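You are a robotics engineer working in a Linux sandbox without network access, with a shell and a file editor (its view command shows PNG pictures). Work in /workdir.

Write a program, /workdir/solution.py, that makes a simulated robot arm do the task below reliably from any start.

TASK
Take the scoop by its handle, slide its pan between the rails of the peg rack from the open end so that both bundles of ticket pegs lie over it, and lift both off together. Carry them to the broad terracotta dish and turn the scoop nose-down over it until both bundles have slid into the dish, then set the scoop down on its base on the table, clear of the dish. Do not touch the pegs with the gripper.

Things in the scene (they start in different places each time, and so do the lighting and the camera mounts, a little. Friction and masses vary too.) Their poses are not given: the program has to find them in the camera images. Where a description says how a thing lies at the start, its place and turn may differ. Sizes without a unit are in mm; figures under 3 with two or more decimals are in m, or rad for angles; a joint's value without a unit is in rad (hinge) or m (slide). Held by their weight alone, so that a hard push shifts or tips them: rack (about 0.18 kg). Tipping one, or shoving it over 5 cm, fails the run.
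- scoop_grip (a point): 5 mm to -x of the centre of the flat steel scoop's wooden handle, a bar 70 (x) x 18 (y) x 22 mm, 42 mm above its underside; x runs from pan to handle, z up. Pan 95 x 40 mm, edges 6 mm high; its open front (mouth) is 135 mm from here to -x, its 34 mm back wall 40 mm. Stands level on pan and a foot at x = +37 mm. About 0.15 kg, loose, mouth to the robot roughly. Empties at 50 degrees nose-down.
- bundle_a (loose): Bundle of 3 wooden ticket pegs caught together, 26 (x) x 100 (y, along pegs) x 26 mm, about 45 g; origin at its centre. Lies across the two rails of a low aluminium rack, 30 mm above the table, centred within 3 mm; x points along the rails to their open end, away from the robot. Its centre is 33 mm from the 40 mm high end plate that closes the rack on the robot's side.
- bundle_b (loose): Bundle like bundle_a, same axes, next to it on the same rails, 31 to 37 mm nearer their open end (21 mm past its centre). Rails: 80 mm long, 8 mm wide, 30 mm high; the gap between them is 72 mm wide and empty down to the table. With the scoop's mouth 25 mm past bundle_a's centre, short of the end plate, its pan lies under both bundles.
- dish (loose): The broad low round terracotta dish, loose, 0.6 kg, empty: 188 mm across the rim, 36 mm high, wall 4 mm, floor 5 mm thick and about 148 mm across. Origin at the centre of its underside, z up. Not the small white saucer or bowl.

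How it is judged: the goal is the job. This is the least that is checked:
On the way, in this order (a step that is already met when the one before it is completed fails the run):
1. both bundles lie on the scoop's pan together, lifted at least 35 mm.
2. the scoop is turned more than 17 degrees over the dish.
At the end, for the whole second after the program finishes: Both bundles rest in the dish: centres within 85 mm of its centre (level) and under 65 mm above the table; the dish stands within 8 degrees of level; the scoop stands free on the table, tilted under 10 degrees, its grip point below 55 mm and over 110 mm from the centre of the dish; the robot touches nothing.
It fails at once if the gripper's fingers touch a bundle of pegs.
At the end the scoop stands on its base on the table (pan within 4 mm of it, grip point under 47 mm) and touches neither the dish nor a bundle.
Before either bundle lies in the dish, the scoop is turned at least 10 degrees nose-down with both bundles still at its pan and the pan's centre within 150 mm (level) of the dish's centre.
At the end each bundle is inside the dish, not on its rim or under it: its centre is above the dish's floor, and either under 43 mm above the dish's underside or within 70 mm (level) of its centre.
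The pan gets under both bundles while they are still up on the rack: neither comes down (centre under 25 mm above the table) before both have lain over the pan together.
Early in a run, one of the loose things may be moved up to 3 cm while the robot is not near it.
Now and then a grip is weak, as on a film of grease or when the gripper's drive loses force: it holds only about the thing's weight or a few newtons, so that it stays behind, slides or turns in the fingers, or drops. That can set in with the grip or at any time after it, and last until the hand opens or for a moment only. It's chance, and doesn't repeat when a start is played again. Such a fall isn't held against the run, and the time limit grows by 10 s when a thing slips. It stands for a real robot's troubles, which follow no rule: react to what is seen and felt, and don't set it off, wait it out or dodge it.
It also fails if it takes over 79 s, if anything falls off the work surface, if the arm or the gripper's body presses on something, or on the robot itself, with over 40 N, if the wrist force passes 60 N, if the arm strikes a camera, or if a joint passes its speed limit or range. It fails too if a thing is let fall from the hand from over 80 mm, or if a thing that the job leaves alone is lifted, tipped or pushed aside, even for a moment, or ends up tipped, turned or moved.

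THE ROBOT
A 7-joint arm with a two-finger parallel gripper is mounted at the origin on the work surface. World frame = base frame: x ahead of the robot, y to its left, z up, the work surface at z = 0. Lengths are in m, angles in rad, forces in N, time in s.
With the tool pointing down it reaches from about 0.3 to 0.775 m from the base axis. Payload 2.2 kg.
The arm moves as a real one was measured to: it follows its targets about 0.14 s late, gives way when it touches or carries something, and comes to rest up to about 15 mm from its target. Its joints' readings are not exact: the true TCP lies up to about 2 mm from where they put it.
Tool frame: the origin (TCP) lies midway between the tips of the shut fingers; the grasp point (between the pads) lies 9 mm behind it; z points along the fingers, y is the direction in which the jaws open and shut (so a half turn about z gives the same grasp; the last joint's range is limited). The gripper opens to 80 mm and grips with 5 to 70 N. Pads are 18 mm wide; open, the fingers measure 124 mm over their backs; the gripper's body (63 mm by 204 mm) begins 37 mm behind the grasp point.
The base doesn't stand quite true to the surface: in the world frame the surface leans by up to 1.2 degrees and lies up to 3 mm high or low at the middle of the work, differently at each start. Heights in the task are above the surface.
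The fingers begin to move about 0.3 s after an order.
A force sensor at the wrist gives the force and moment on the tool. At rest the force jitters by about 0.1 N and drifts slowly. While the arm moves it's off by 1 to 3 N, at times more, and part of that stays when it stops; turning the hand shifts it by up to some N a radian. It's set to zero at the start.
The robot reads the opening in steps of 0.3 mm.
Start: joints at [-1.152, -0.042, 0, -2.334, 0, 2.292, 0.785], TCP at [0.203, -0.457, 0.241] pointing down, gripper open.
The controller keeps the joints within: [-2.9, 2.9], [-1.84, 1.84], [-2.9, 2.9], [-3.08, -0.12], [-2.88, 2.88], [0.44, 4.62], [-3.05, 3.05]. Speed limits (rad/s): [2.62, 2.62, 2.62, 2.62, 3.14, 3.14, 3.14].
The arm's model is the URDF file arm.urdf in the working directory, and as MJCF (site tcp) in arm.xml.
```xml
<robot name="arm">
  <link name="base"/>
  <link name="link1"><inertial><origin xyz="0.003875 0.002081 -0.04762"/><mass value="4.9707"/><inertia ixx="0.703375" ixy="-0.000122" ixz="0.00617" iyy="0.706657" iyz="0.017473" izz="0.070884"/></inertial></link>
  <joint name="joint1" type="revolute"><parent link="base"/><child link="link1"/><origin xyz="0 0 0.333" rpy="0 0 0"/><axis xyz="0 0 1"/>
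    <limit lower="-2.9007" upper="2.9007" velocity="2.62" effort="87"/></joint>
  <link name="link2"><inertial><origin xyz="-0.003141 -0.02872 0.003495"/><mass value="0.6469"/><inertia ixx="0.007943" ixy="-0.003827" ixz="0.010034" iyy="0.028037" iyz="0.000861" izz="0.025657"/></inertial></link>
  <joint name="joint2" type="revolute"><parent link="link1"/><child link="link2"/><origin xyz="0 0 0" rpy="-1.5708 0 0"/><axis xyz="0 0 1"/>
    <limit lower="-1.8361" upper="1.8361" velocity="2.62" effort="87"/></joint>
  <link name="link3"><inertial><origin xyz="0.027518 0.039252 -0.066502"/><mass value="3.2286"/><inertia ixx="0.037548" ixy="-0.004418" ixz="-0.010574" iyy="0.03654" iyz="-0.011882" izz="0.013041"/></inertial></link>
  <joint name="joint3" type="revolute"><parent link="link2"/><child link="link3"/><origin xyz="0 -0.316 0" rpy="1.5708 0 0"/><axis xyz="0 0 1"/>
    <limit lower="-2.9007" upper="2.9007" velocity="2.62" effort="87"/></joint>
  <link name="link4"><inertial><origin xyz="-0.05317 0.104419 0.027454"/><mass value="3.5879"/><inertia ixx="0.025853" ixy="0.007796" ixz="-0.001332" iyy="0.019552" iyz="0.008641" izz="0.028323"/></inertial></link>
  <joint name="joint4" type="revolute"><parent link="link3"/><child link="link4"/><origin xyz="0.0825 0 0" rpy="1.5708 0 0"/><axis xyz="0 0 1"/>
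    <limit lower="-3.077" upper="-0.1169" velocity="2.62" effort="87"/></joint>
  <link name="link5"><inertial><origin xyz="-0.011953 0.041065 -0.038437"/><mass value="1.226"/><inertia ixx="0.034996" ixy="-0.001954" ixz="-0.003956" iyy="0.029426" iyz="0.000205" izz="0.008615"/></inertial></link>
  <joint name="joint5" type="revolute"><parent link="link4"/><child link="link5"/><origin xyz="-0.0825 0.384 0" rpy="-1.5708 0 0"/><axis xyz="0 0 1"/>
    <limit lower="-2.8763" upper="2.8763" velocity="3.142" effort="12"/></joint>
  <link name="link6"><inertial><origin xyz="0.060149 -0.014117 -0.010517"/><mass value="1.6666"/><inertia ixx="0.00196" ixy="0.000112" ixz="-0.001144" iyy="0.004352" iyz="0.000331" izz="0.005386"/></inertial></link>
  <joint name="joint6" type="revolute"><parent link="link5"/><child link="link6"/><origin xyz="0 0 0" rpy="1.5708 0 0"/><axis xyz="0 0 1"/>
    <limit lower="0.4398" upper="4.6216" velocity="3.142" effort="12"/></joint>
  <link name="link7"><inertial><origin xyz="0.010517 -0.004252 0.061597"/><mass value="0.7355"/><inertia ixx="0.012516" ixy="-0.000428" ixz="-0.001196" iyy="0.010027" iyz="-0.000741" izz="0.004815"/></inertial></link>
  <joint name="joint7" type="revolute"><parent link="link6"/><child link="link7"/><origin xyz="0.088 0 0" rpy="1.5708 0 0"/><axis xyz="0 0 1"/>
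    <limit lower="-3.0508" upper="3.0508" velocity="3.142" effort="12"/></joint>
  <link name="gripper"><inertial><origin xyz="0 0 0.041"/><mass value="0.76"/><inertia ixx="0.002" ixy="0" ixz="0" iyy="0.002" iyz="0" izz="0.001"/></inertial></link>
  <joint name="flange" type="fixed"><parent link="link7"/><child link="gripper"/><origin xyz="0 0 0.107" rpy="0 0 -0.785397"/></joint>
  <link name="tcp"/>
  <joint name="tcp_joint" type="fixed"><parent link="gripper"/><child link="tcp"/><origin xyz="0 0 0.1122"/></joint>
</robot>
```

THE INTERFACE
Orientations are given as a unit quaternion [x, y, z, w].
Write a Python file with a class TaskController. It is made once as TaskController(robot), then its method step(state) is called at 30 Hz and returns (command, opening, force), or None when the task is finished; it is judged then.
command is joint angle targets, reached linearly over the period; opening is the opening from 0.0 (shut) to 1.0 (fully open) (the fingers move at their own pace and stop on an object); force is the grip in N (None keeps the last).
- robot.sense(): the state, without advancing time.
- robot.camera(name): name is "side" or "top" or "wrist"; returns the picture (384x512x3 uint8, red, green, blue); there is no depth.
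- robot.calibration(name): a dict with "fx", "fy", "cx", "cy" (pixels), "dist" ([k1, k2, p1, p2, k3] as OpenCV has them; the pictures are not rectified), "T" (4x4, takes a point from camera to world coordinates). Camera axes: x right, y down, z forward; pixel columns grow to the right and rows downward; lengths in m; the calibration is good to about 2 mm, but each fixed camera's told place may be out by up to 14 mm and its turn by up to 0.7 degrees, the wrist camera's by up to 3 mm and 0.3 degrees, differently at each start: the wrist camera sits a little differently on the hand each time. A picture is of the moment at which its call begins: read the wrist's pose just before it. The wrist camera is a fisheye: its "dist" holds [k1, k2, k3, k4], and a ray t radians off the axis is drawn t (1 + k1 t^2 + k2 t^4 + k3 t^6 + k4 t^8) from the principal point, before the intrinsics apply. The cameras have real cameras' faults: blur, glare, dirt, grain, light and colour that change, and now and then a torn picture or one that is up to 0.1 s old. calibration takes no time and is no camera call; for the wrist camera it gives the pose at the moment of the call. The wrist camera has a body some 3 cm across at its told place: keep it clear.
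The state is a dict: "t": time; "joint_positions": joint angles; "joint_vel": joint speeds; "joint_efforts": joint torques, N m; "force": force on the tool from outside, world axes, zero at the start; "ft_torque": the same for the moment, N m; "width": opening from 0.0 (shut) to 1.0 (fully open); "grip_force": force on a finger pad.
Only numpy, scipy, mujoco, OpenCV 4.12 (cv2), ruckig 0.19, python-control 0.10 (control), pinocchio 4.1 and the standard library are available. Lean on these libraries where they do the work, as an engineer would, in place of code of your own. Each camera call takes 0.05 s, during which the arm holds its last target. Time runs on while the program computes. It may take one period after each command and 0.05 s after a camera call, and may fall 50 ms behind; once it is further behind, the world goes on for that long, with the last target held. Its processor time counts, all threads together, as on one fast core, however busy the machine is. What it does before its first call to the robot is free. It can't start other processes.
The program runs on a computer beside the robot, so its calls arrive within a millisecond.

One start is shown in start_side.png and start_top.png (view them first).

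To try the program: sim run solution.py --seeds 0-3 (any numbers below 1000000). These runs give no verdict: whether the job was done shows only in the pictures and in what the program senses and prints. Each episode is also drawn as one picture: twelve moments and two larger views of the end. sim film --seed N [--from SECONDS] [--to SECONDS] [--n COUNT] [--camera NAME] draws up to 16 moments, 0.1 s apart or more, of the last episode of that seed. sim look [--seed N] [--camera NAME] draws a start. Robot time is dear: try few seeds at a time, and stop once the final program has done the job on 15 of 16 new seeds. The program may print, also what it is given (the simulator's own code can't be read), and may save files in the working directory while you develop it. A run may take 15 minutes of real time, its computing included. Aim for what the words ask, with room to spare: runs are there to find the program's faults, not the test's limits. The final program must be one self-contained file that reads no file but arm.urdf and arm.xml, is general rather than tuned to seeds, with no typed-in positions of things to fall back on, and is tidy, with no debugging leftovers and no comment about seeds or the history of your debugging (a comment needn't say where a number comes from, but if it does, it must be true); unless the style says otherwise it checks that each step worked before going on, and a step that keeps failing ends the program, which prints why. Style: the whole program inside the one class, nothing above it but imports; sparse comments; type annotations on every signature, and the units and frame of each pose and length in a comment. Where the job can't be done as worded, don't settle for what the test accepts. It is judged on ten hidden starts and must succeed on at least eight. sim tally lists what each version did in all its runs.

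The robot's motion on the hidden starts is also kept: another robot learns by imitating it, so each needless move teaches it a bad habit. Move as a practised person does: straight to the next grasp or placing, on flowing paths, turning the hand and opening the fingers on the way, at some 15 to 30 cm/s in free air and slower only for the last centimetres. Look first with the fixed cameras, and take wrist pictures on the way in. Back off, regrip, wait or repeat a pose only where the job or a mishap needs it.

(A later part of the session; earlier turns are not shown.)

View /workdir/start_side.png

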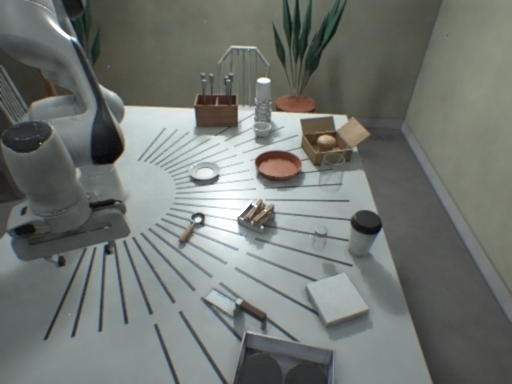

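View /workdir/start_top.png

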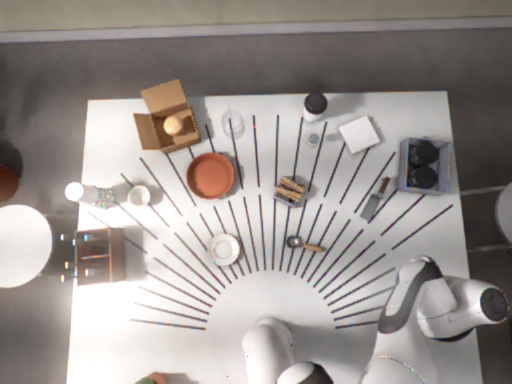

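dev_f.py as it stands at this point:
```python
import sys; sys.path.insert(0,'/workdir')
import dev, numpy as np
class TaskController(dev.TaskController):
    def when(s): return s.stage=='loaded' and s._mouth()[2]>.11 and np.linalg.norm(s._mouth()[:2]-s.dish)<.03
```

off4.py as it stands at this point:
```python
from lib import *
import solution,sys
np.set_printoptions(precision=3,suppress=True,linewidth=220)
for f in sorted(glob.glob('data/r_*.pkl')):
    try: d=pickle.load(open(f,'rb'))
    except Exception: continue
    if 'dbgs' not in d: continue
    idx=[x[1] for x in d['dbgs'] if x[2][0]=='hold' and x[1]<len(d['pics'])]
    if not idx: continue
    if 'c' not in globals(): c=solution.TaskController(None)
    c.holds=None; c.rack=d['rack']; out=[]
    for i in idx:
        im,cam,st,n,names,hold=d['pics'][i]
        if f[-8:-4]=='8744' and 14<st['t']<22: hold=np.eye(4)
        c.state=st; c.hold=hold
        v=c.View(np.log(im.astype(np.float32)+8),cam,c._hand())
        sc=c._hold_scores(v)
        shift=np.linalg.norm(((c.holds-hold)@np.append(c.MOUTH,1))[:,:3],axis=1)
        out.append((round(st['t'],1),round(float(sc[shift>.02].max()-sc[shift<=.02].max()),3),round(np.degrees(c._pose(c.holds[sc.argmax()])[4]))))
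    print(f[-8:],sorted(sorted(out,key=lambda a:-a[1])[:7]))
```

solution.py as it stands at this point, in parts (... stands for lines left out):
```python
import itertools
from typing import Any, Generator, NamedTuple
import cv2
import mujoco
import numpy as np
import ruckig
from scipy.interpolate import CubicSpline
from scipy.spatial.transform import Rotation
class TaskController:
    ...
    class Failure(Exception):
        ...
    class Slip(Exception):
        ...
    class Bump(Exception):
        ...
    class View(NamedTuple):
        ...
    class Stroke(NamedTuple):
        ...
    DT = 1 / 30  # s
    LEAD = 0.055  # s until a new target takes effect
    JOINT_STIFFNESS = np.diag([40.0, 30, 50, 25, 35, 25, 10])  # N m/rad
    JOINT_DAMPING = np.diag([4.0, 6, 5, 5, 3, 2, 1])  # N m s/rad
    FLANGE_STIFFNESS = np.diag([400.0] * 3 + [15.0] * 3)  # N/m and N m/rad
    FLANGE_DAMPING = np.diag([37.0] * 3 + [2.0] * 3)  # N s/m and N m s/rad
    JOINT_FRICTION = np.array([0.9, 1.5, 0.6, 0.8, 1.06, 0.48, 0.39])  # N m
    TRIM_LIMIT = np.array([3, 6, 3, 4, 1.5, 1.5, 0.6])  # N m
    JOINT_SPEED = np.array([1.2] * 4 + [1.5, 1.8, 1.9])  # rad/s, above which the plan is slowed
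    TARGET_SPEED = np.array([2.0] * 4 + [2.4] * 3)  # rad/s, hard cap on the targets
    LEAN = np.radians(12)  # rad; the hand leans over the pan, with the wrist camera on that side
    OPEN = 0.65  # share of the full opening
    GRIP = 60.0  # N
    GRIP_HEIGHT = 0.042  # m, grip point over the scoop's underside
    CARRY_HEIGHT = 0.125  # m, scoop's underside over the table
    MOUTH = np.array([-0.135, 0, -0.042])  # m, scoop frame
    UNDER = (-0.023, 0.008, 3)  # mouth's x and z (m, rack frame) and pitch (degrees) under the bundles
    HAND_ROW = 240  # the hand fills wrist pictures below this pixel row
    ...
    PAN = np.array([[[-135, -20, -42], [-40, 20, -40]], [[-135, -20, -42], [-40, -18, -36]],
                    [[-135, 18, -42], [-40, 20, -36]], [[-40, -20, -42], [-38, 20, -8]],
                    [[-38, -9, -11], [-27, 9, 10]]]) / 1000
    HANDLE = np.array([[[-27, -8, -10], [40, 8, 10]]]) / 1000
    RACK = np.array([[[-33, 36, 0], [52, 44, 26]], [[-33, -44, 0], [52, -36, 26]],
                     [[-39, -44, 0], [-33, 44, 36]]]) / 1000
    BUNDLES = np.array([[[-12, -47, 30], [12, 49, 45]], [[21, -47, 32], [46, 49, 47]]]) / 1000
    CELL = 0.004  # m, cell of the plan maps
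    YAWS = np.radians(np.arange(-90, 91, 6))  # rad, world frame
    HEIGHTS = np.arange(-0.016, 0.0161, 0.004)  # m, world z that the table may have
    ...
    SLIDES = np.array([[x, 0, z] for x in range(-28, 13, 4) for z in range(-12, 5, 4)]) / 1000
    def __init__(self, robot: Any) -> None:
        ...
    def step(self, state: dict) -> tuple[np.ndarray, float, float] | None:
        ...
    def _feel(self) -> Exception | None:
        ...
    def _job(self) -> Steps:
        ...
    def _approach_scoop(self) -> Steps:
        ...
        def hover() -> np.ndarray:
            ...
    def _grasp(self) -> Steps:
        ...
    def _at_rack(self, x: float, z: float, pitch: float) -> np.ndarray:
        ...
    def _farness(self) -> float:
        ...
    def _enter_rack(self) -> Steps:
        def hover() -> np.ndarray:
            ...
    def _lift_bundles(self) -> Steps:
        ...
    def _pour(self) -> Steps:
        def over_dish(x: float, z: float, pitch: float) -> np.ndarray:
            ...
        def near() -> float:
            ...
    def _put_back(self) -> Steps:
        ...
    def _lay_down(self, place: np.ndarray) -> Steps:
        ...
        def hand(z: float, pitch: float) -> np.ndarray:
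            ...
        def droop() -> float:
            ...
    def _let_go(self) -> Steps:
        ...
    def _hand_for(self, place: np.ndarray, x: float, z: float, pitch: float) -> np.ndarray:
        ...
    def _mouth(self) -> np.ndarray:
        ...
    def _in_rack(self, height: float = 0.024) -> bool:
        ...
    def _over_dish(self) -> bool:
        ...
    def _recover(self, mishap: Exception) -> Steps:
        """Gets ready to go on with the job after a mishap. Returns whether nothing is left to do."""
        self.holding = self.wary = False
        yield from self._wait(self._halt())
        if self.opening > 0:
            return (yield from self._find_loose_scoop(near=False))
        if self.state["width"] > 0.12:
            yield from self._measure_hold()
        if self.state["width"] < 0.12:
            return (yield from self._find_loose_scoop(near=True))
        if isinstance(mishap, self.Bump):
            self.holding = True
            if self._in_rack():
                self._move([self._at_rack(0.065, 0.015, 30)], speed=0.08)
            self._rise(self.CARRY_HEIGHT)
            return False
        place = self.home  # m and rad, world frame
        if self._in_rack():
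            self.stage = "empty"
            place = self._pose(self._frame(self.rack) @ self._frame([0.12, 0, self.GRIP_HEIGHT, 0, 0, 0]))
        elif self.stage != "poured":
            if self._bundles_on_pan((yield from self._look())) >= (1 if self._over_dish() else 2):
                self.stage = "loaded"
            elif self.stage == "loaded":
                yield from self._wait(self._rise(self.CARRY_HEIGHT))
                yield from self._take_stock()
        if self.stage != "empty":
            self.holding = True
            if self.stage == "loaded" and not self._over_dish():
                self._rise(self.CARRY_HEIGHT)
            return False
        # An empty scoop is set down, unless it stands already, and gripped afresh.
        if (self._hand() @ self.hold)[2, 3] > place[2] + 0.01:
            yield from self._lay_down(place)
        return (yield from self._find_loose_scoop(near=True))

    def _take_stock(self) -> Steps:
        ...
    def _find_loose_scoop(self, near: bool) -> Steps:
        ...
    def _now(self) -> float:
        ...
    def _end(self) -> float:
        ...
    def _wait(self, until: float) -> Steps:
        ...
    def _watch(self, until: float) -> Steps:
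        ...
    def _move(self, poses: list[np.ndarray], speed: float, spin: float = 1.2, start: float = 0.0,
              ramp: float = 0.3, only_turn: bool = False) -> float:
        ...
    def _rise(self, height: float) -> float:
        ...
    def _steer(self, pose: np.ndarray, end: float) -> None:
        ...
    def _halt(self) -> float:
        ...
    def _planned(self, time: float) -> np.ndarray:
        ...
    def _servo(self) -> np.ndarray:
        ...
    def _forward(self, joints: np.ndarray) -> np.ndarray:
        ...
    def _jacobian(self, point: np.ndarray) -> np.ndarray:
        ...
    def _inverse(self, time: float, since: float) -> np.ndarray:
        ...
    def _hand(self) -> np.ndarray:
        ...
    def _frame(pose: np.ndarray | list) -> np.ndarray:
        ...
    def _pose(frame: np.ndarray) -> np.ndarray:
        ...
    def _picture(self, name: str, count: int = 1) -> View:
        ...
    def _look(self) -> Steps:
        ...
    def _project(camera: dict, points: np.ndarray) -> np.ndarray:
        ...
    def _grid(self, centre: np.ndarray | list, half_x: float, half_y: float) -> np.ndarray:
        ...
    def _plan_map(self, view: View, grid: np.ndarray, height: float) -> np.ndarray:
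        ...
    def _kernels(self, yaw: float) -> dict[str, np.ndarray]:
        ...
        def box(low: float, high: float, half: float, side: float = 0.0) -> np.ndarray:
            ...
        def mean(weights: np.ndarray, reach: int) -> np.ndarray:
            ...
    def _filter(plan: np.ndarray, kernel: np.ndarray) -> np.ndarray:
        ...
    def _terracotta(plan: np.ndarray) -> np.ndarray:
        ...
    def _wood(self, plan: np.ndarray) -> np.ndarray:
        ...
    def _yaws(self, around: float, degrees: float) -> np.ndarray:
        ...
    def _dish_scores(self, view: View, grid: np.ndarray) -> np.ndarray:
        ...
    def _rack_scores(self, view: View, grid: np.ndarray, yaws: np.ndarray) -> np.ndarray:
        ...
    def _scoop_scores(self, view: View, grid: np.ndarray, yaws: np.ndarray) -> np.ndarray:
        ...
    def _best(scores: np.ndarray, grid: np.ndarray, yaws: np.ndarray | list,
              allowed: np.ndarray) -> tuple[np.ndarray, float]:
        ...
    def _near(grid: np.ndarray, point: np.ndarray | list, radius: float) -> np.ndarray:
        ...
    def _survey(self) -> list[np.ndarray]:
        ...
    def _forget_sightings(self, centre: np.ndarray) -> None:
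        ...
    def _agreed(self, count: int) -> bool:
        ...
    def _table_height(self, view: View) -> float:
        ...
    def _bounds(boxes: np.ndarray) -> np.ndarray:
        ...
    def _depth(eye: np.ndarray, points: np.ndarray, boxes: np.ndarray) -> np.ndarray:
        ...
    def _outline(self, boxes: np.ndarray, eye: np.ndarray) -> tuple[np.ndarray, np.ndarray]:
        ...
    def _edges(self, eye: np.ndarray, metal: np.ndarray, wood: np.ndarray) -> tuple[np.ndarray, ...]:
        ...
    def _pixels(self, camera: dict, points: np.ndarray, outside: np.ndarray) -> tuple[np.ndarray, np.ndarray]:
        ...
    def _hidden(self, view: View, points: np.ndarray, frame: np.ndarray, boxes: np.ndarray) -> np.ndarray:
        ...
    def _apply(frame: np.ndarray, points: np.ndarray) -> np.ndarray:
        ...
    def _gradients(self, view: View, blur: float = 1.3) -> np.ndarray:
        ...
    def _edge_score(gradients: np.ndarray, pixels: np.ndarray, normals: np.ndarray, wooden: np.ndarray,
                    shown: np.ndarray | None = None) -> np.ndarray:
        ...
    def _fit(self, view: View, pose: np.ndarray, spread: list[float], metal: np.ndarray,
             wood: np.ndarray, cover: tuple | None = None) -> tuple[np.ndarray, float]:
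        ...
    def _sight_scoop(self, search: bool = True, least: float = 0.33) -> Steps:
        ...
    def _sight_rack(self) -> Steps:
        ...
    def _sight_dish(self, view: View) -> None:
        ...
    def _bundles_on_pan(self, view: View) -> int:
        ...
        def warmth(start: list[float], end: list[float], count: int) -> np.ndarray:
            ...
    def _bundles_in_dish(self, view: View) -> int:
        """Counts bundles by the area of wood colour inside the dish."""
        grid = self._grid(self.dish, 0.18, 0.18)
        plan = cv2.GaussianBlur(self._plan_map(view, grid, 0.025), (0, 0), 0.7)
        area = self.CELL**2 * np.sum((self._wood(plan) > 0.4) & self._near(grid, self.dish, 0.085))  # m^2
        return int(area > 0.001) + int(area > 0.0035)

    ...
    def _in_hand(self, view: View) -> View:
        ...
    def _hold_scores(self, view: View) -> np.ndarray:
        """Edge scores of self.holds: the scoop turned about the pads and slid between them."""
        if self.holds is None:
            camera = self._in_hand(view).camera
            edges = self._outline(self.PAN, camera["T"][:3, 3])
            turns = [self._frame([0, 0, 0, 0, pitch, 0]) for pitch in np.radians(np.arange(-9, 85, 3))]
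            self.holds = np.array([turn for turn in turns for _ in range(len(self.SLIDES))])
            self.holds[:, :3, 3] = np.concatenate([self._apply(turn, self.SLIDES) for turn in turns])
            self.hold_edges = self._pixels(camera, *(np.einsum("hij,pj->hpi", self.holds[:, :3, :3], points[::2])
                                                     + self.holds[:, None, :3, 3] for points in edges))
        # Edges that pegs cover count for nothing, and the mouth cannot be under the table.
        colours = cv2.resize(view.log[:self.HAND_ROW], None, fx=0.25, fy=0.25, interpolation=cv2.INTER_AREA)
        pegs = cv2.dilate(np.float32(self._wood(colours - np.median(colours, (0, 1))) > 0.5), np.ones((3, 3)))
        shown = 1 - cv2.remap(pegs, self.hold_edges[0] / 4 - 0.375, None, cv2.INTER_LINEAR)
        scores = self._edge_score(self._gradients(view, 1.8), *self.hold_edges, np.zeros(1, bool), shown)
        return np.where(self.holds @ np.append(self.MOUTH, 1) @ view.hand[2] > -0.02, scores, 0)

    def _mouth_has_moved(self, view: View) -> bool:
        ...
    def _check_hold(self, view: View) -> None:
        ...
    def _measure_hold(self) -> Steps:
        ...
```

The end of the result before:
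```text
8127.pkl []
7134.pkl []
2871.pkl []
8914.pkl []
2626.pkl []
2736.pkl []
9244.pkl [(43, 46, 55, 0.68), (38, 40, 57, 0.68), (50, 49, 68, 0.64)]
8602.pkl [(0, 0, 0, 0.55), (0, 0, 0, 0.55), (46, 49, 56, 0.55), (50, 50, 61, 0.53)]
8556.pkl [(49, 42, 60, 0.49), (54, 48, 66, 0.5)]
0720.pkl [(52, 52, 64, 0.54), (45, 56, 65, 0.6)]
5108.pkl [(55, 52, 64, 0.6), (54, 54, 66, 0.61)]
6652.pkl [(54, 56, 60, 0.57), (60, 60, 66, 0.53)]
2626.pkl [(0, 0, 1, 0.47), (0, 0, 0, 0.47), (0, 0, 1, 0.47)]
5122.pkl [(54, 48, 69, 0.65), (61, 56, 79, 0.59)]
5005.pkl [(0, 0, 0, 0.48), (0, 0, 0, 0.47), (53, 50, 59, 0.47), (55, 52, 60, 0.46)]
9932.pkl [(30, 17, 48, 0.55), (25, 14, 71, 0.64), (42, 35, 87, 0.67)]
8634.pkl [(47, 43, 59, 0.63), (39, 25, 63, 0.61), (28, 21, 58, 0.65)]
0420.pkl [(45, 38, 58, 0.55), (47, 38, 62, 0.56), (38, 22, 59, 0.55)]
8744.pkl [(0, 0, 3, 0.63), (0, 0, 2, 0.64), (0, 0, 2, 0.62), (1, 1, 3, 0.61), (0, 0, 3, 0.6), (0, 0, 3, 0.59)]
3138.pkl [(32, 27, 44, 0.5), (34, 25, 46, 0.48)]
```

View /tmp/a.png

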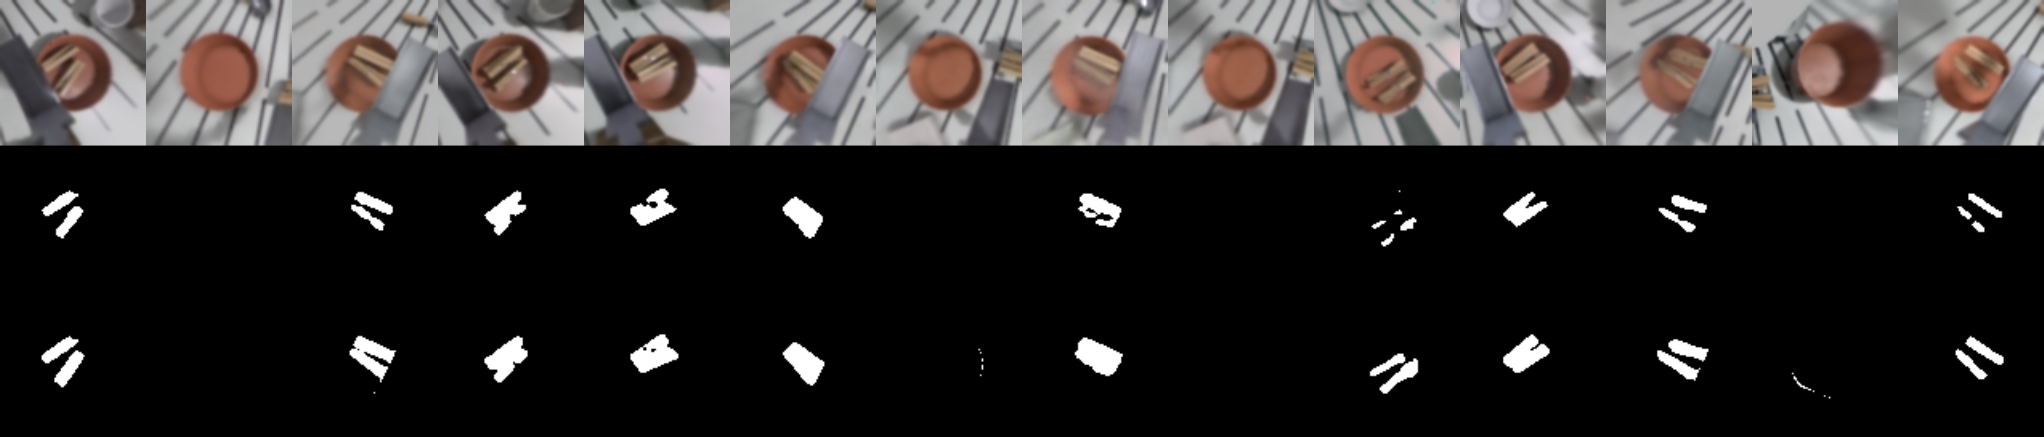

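```bash
cd /workdir && sed -i 's/(self._wood(plan) > 0.4) & self._near/(self._wood(plan) > 0.25) \& self._near/; s/int(area > 0.0035)/int(area > 0.0038)/' solution.py soldbg.py && grep -n "0.0038\|> 0.25) &" solution.py && cat > dev_j.py <<'E'
import sys; sys.path.insert(0,'/workdir')
import dev_f, numpy as np
class TaskController(dev_f.TaskController):
    b1=b2=False
    def step(s,st):
        if s.wary and not s.holding and not s.b1 and s._hand()[2,3]<.075: s.b1=True; st=dict(st,force=st['force']+np.array([0,0,15.]))
        if s.wary and s.holding and not s.b2 and s._in_rack(): s.b2=True; st=dict(st,force=st['force']+np.array([0,0,15.]))
        return super().step(st)
E
sim run dev_j.py --seeds 11-11; sim tally | tail -2
```

```text
955:        area = self.CELL**2 * np.sum((self._wood(plan) > 0.25) & self._near(grid, self.dish, 0.085))  # m^2
956:        return int(area > 0.001) + int(area > 0.0038)
seed 11: ran (23.08 s, 0.42 s of it while the program computed)
  peaks (forces smoothed over 0.04 s; joint_speed as a share of its limit): {'wrist_N': 22.35, 'joint_speed': 0.61}
  printed:
    At 4.2 s the way is blocked
    At 11.3 s the way is blocked
    At 15.7 s the scoop has turned in the fingers
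    Stopped at 21.8 s: the bundles are not both in the dish, and the scoop cannot lift them off the table
    saved 1799227210237833809 spilt  [ 0.5936 -0.3844  0.0405  0.1272  0.      0.    ] [ 0.5394 -0.0834  0.     -0.3737  0.      0.    ] [0.442 0.172] [-0.0044  0.      0.0114  0.     -0.1206  0.    ]
seed 11 drawn, picture: /workdir/pics/film_56_11.png
1 run
version 17, dev_j.py: 1 runs, on seeds 11; peak wrist force 22 N, highest fall 1 mm, largest shift of a thing to be left alone 9 mm
The program as it stands hasn't run.
```

```bash
cd /workdir && python show.py 3809 9.5 17.5 1 | awk '$1>9 && $1<18'
```

View /tmp/a.png

View /tmp/b.png

```text
9.13 lip 0.0668 0.0079 0
9.13 hold -0.0481 0.5703 [-0.004  0.    -0.   ]
9.25 rack [ 0.537  -0.092  -0.3142] 0.3863 [ 0.5384 -0.0897  0.     -0.3494  0.      0.    ] 0.4471
9.38 lip 0.0677 0.0064 0
9.38 hold -0.0346 0.5659 [ 0.0031 -0.0084 -0.1047]
9.5 rack [ 0.5374 -0.0897 -0.3142] 0.4586 [ 0.5394 -0.088  -0.0005 -0.3554  0.      0.    ] 0.4504
9.63 lip 0.076 0.006 0
9.63 hold -0.0235 0.5366 [-0.004  0.    -0.   ]
9.75 rack [ 0.5379 -0.0849 -0.3142] 0.534 [ 0.5411 -0.0864 -0.001  -0.3358  0.      0.    ] 0.4307
9.88 lip 0.0796 0.0135 1
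9.88 hold -0.0254 0.5274 [-0.0006  0.004   0.1571]
9.97 rack [ 0.5394 -0.088  -0.3494] 1.0 [ 0.5392 -0.0813  0.0012 -0.3822  0.      0.    ] 0.4978
10.13 lip 0.2543 0.0145 0
10.13 hold 0.006 0.5894 [-0.004   0.0006 -0.1571]
10.22 rack [ 0.5393 -0.0872 -0.3524] 1.0 [ 0.5394 -0.0829  0.0037 -0.369   0.      0.    ] 0.5538
10.38 lip 0.1092 0.0176 0
10.38 hold -0.0332 0.6305 [-0.004   0.0004 -0.1047]
10.5 rack [ 0.5384 -0.0807 -0.4189] 0.5569 [ 0.5393 -0.0838  0.0032 -0.3783  0.      0.    ] 0.5283
10.63 lip 0.1114 0.0138 0
10.63 hold 0.0163 0.5884 [ 0.0046  0.0033 -0.1571]
10.88 lip 0.1324 0.0113 0
10.88 hold -0.0579 0.5922 [-0.004  0.    -0.   ]
11.13 lip 0.1147 0.0129 0
11.13 hold -0.0563 0.6071 [-0.004  0.    -0.   ]
12.18 hold -0.0291 0.6136 [0.     0.     0.0524]
12.43 hold -0.0232 0.6142 [ 0.0044 -0.0036  0.1047]
12.68 hold -0.0672 0.6196 [ 0.  0. -0.]
12.93 hold -0.0471 0.6378 [0.     0.     0.0524]
13.18 lip 0.0289 0.0181 -7
13.18 hold -0.01 0.5606 [-0.0004  0.004   0.1047]
13.43 lip 0.0051 0.0072 -7
13.43 hold -0.0019 0.5632 [ 0.0031 -0.0084 -0.1047]
13.68 lip 0.0053 0.0064 -7
13.68 hold -0.0093 0.5733 [-0.0002 -0.004  -0.0524]
13.93 lip 0.0045 0.0064 -7
13.93 hold -0.0162 0.5832 [-0.0002 -0.004  -0.0524]
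14.18 hold -0.0127 0.5777 [-0.0002 -0.004  -0.0524]
14.43 hold -0.0153 0.601 [-0.0002 -0.004  -0.0524]
14.68 hold -0.013 0.5966 [-0.0004 -0.004  -0.1047]
14.93 hold 0.0328 0.5673 [-0.004   0.0006 -0.1571]
15.18 hold 0.09 0.4812 [ 0.0006  0.004  -0.1571]
15.43 hold 0.0733 0.435 [ 0.0006  0.004  -0.1571]
15.68 hold 0.0872 0.4658 [-0.0033  0.0046 -0.1571]
16.57 pan 0.0
17.43 rack [ 0.5144 -0.0634 -0.1047] 0.1049 [ 0.5141 -0.0735  0.      0.0301  0.      0.    ] 0.2408
17.68 rack [ 0.5144 -0.0594 -0.1047] 0.1047 [ 0.5109 -0.071   0.     -0.0051  0.      0.    ] 0.2403
17.93 rack [ 0.5144 -0.0634 -0.1047] 0.105 [ 0.5104 -0.0713  0.     -0.0168  0.      0.    ] 0.2406
```

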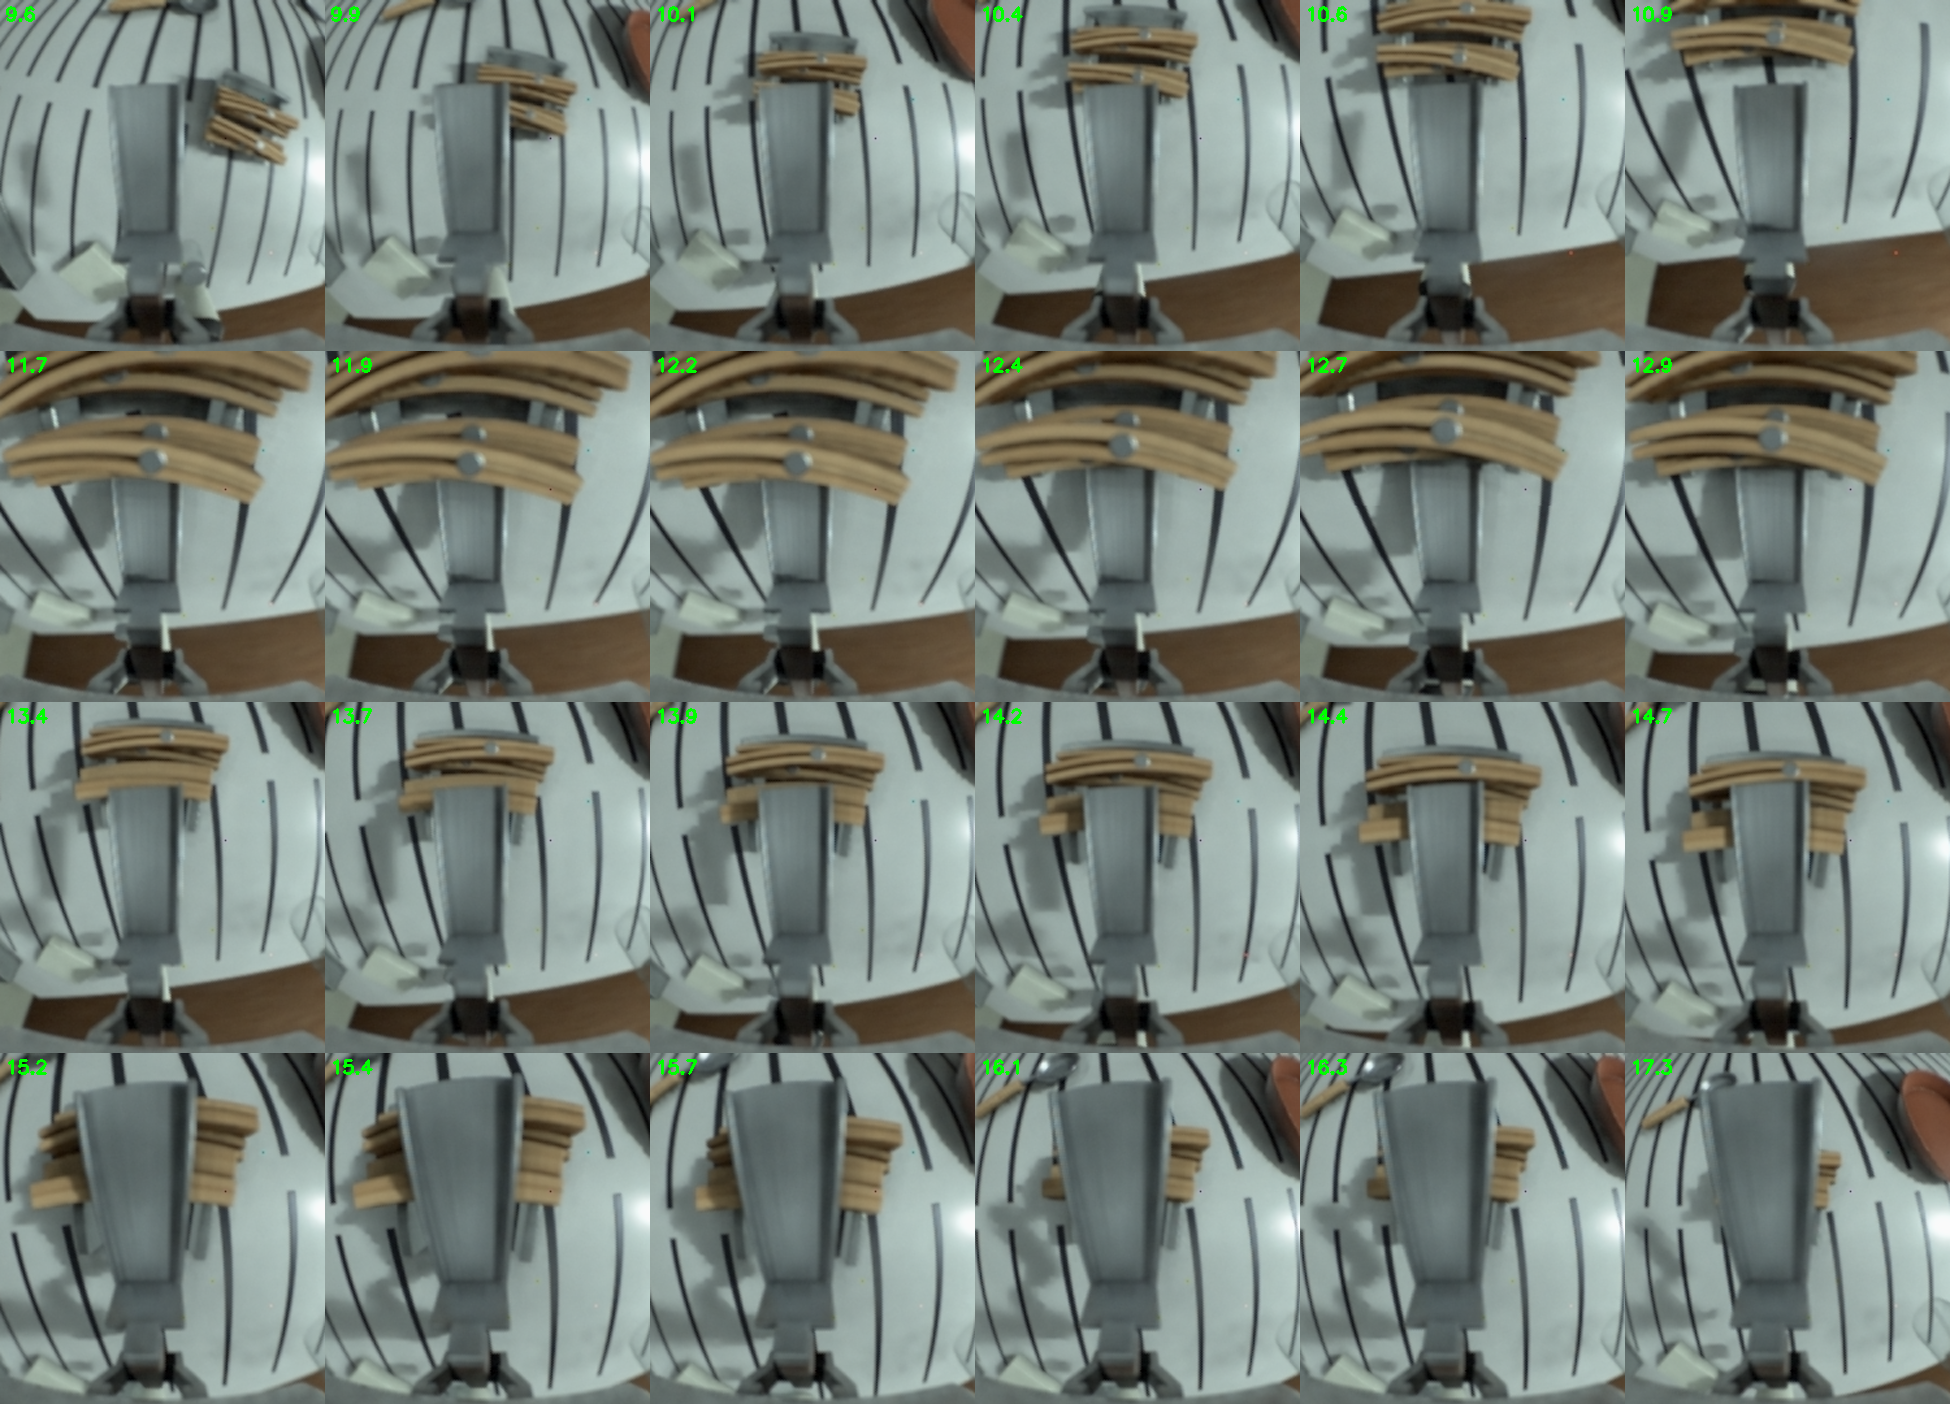

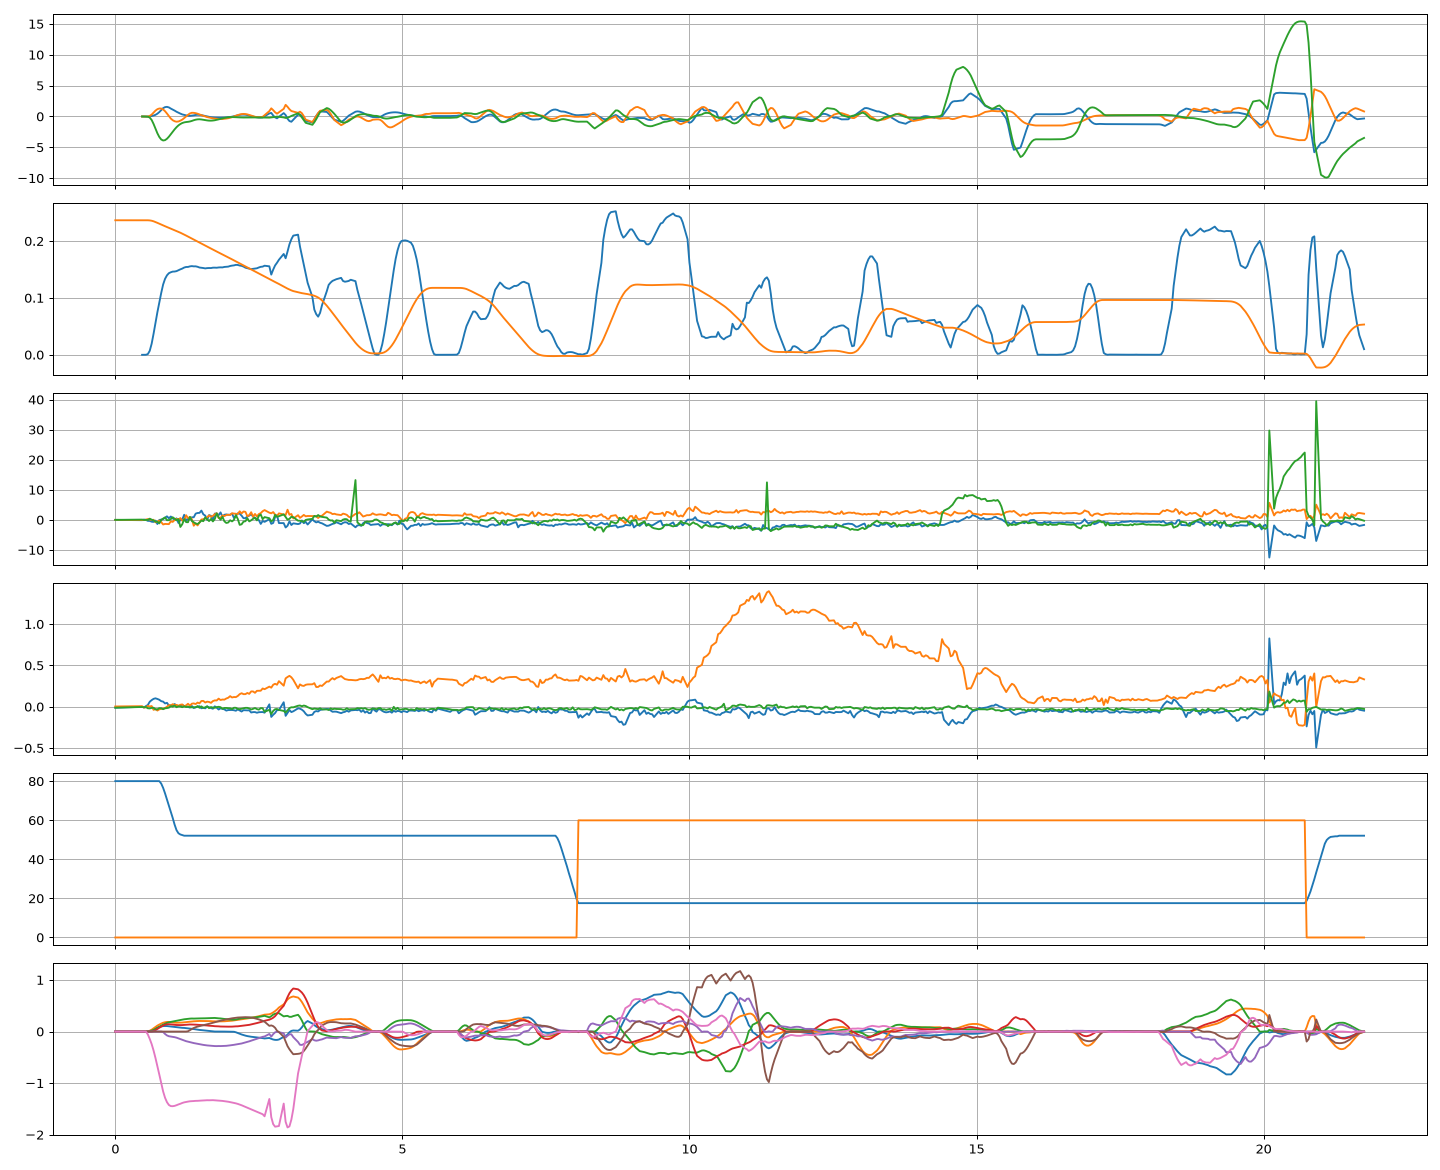

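```bash
cd /workdir && sim film --seed 11 --from 0 --to 23 --n 2 --camera top; sim film --seed 11 --from 10.5 --to 16 --n 12 --camera side; python - <<'E'
import cv2,glob,os,numpy as np
f=sorted(glob.glob('/workdir/pics/part*'),key=os.path.getmtime)[-2:]
a=cv2.imread(f[0]); print(a.shape)
b=cv2.imread(f[1]); print(b.shape)
w=a.shape[1]
cv2.imwrite('/tmp/f.png',cv2.resize(a,None,fx=1.6,fy=1.6,interpolation=cv2.INTER_CUBIC))
cv2.imwrite('/tmp/g.png',np.vstack([np.hstack([cv2.resize(b[r*225+60:r*225+170,c*300+110:c*300+250],None,fx=3,fy=3,interpolation=cv2.INTER_CUBIC) for c in range(4)]) for r in range(3)]))
E
```

View /tmp/f.png

View /tmp/g.png

```text
picture: /workdir/pics/part_4_11.png
picture: /workdir/pics/part_5_11.png
(450, 1200, 3)
(675, 1200, 3)
```

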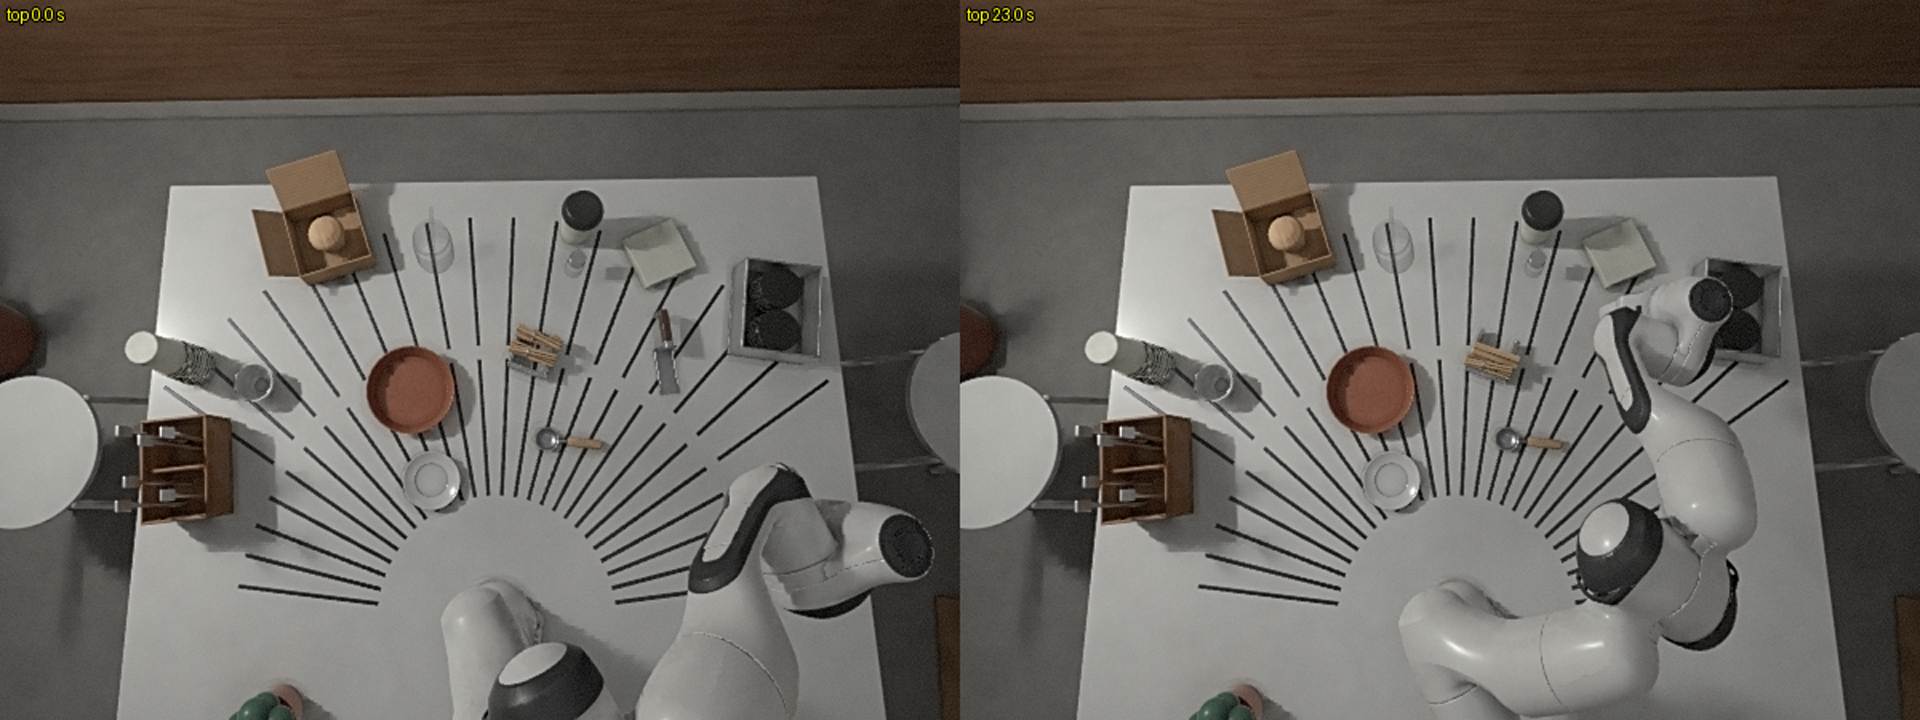

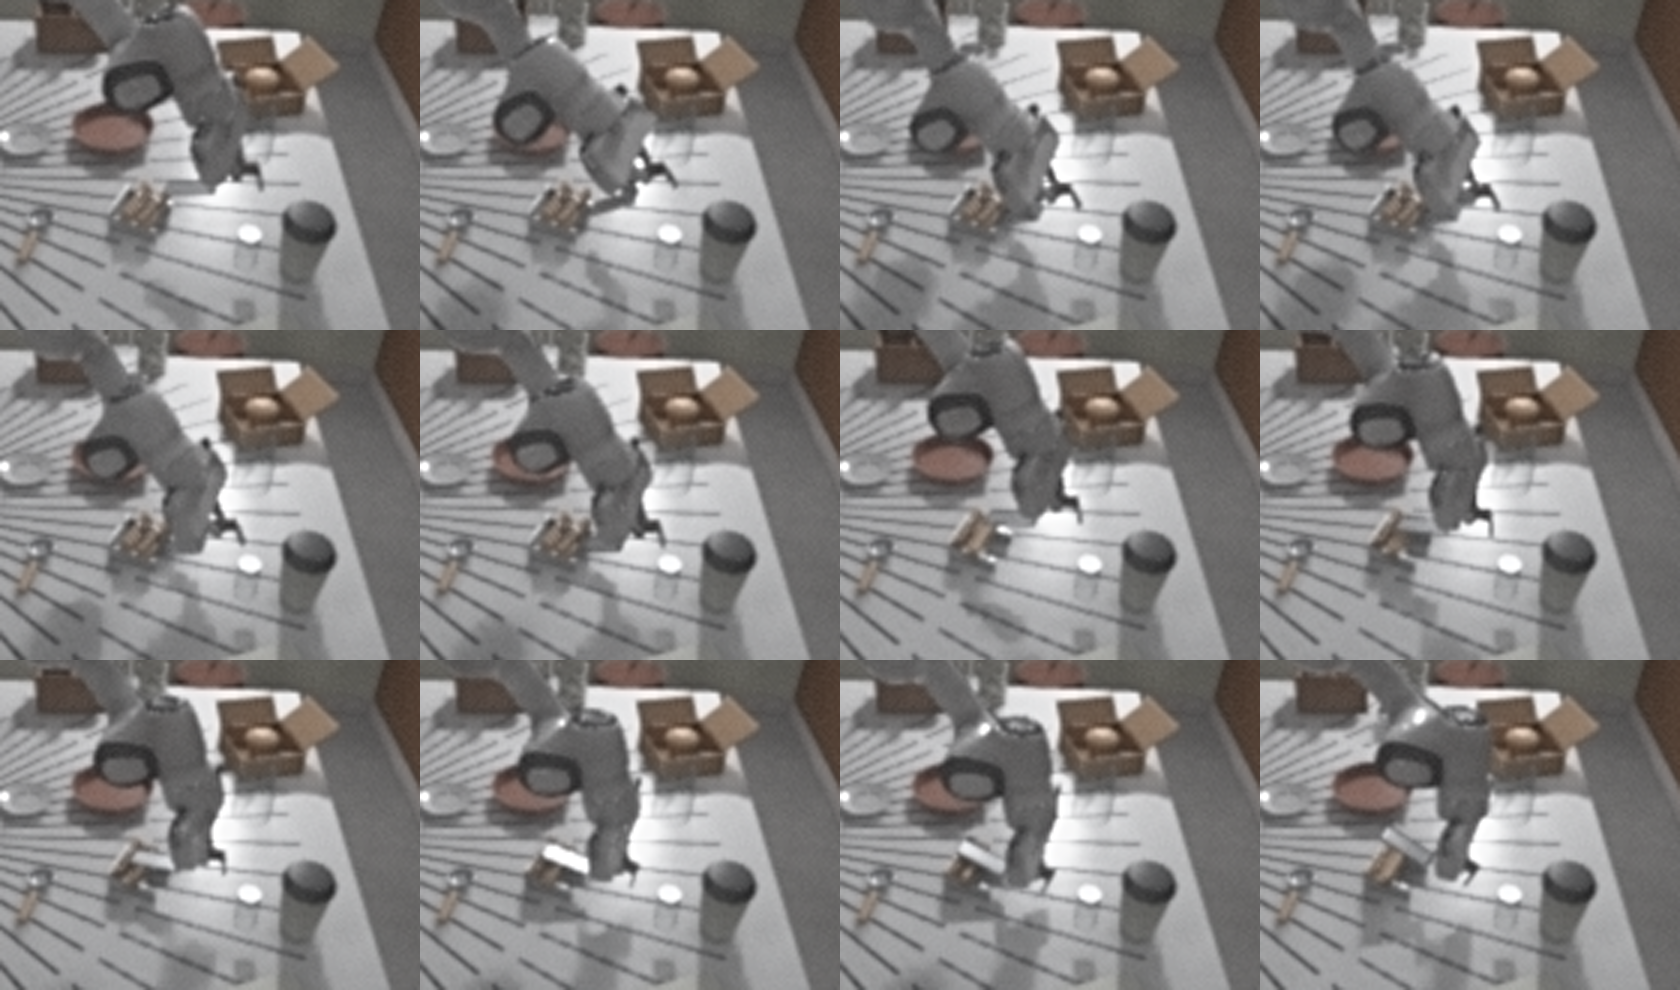

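```bash
cd /workdir && python - <<'E'
for f in ('solution.py','soldbg.py'):
    s=open(f).read()
    def rep(a,b):
        global s
        assert s.count(a)==1,a
        s=s.replace(a,b)
    rep('''        if isinstance(mishap, self.Bump):
            self.holding = True
            if self._in_rack():
                self._move([self._at_rack(0.065, 0.015, 30)], speed=0.08)
            self._rise(self.CARRY_HEIGHT)
            return False
''','''        if isinstance(mishap, self.Bump) and self._in_rack():
            yield from self._wait(self._move([self._at_rack(0.068, 0.012, 30)], speed=0.08))
''')
    rep("np.arange(-9, 85, 3)","np.arange(-24, 85, 3)")
    open(f,'w').write(s)
E
OMP_NUM_THREADS=1 python off4.py; sim run dev_j.py --seeds 11-11; sim tally | tail -2
```

```text
9244.pkl [(13.1, 0.011, -15), (13.4, 0.01, -18), (13.6, -0.011, 3), (13.9, 0.022, -12), (18.9, -0.001, -6), (19.2, -0.008, -12), (19.4, 0.009, -15)]
8602.pkl [(8.1, 0.04, 15), (8.6, 0.023, 15), (9.3, 0.014, -9), (10.1, 0.138, 27), (24.1, 0.007, 12), (24.4, 0.014, 12), (24.6, 0.013, 12)]
8556.pkl [(7.8, 0.012, -18), (8.8, 0.004, -12), (9.9, 0.017, -24), (11.1, 0.024, -21), (13.1, -0.001, 3), (13.6, 0.008, 9), (15.9, -0.001, 3)]
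0720.pkl [(9.8, 0.016, 12), (10.1, 0.013, 12), (10.3, 0.011, 12), (11.1, 0.011, 12), (11.6, 0.02, 12), (11.8, 0.011, 12), (12.1, 0.012, 12)]
5108.pkl [(7.9, 0.019, -15), (8.1, -0.003, -6), (8.6, 0.012, 12), (8.9, -0.002, 9), (9.1, -0.001, 9), (14.2, -0.002, 9), (15.7, -0.007, 9)]
6652.pkl [(5.8, 0.037, 9), (6.1, 0.049, 6), (21.1, 0.022, -18), (21.9, 0.007, 9), (26.1, 0.01, -21), (28.1, 0.035, -21), (28.4, 0.016, -21)]
2626.pkl [(7.4, -0.008, -12), (9.1, 0.003, 12), (9.7, -0.014, 3), (9.9, 0.036, 15), (10.2, 0.217, 30), (10.4, 0.131, 42), (13.3, -0.014, 42)]
5122.pkl [(6.6, 0.133, 69), (6.9, 0.036, -18), (12.8, 0.026, -18), (13.0, 0.029, -24), (15.2, 0.013, -3), (18.7, 0.027, -21), (19.0, 0.046, -21)]
5005.pkl [(10.5, 0.004, -15), (12.3, 0.019, 9), (13.1, 0.015, 15), (13.3, 0.17, 33), (13.6, 0.177, 39), (25.5, 0.043, -15), (29.3, 0.015, -15)]
9932.pkl [(8.4, 0.008, -9), (8.7, 0.012, -9), (8.9, 0.035, -9), (10.8, 0.018, 12), (11.5, 0.05, 18), (11.8, 0.265, 66), (15.2, 0.039, 75)]
8634.pkl [(13.1, 0.027, -12), (13.4, 0.052, -12), (19.1, 0.016, 12), (22.4, 0.02, 15), (22.7, 0.033, 15), (22.9, 0.016, 12), (23.2, 0.044, -21)]
0420.pkl [(8.1, 0.009, -9), (14.2, -0.003, -3), (14.8, 0.009, -15), (15.0, -0.003, -9), (18.0, 0.001, 6), (18.8, 0.0, 6), (23.8, 0.012, -9)]
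8744.pkl [(9.9, -0.005, -3), (10.2, 0.005, 15), (10.4, -0.004, -6), (10.7, -0.003, 3), (11.7, -0.003, 3), (13.4, 0.012, 15), (13.7, 0.002, 15)]
3138.pkl [(8.0, -0.005, -12), (8.2, -0.012, -6), (8.5, -0.011, -6), (11.3, -0.015, 3), (11.8, -0.012, -3), (15.8, -0.009, 9), (16.1, -0.009, 9)]
3809.pkl [(10.1, 0.006, -9), (10.6, 0.018, -18), (13.4, 0.008, -15), (14.9, 0.034, -12), (15.2, 0.136, -15), (15.4, 0.156, -15), (15.7, 0.149, -15)]
seed 11: ran (48.33 s, 0.38 s of it while the program computed)
  peaks (forces smoothed over 0.04 s; joint_speed as a share of its limit): {'wrist_N': 3.17, 'joint_speed': 0.76}
  printed:
    At 4.1 s the way is blocked
    At 9.9 s the grip has lost its force
    At 19.8 s the way is blocked
    weak from 33.0583
    At 34.5 s the scoop has turned in the fingers
    Stopped at 46.9 s: the scoop does not stand on its base
    saved 1799227333335819895 poured soft [ 0.5994 -0.3828  0.0403  0.0977  0.      0.    ] [ 0.5393 -0.0832  0.0037 -0.3754  0.      0.    ] [0.46  0.178] [ 0.0046  0.     -0.0094  0.      0.2902  0.    ]
seed 11 drawn, picture: /workdir/pics/film_57_11.png
1 run
version 17, dev_j.py: 2 runs, on seeds 11; peak wrist force 22 N, highest fall 67 mm, largest shift of a thing to be left alone 9 mm
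The program as it stands hasn't run.
```

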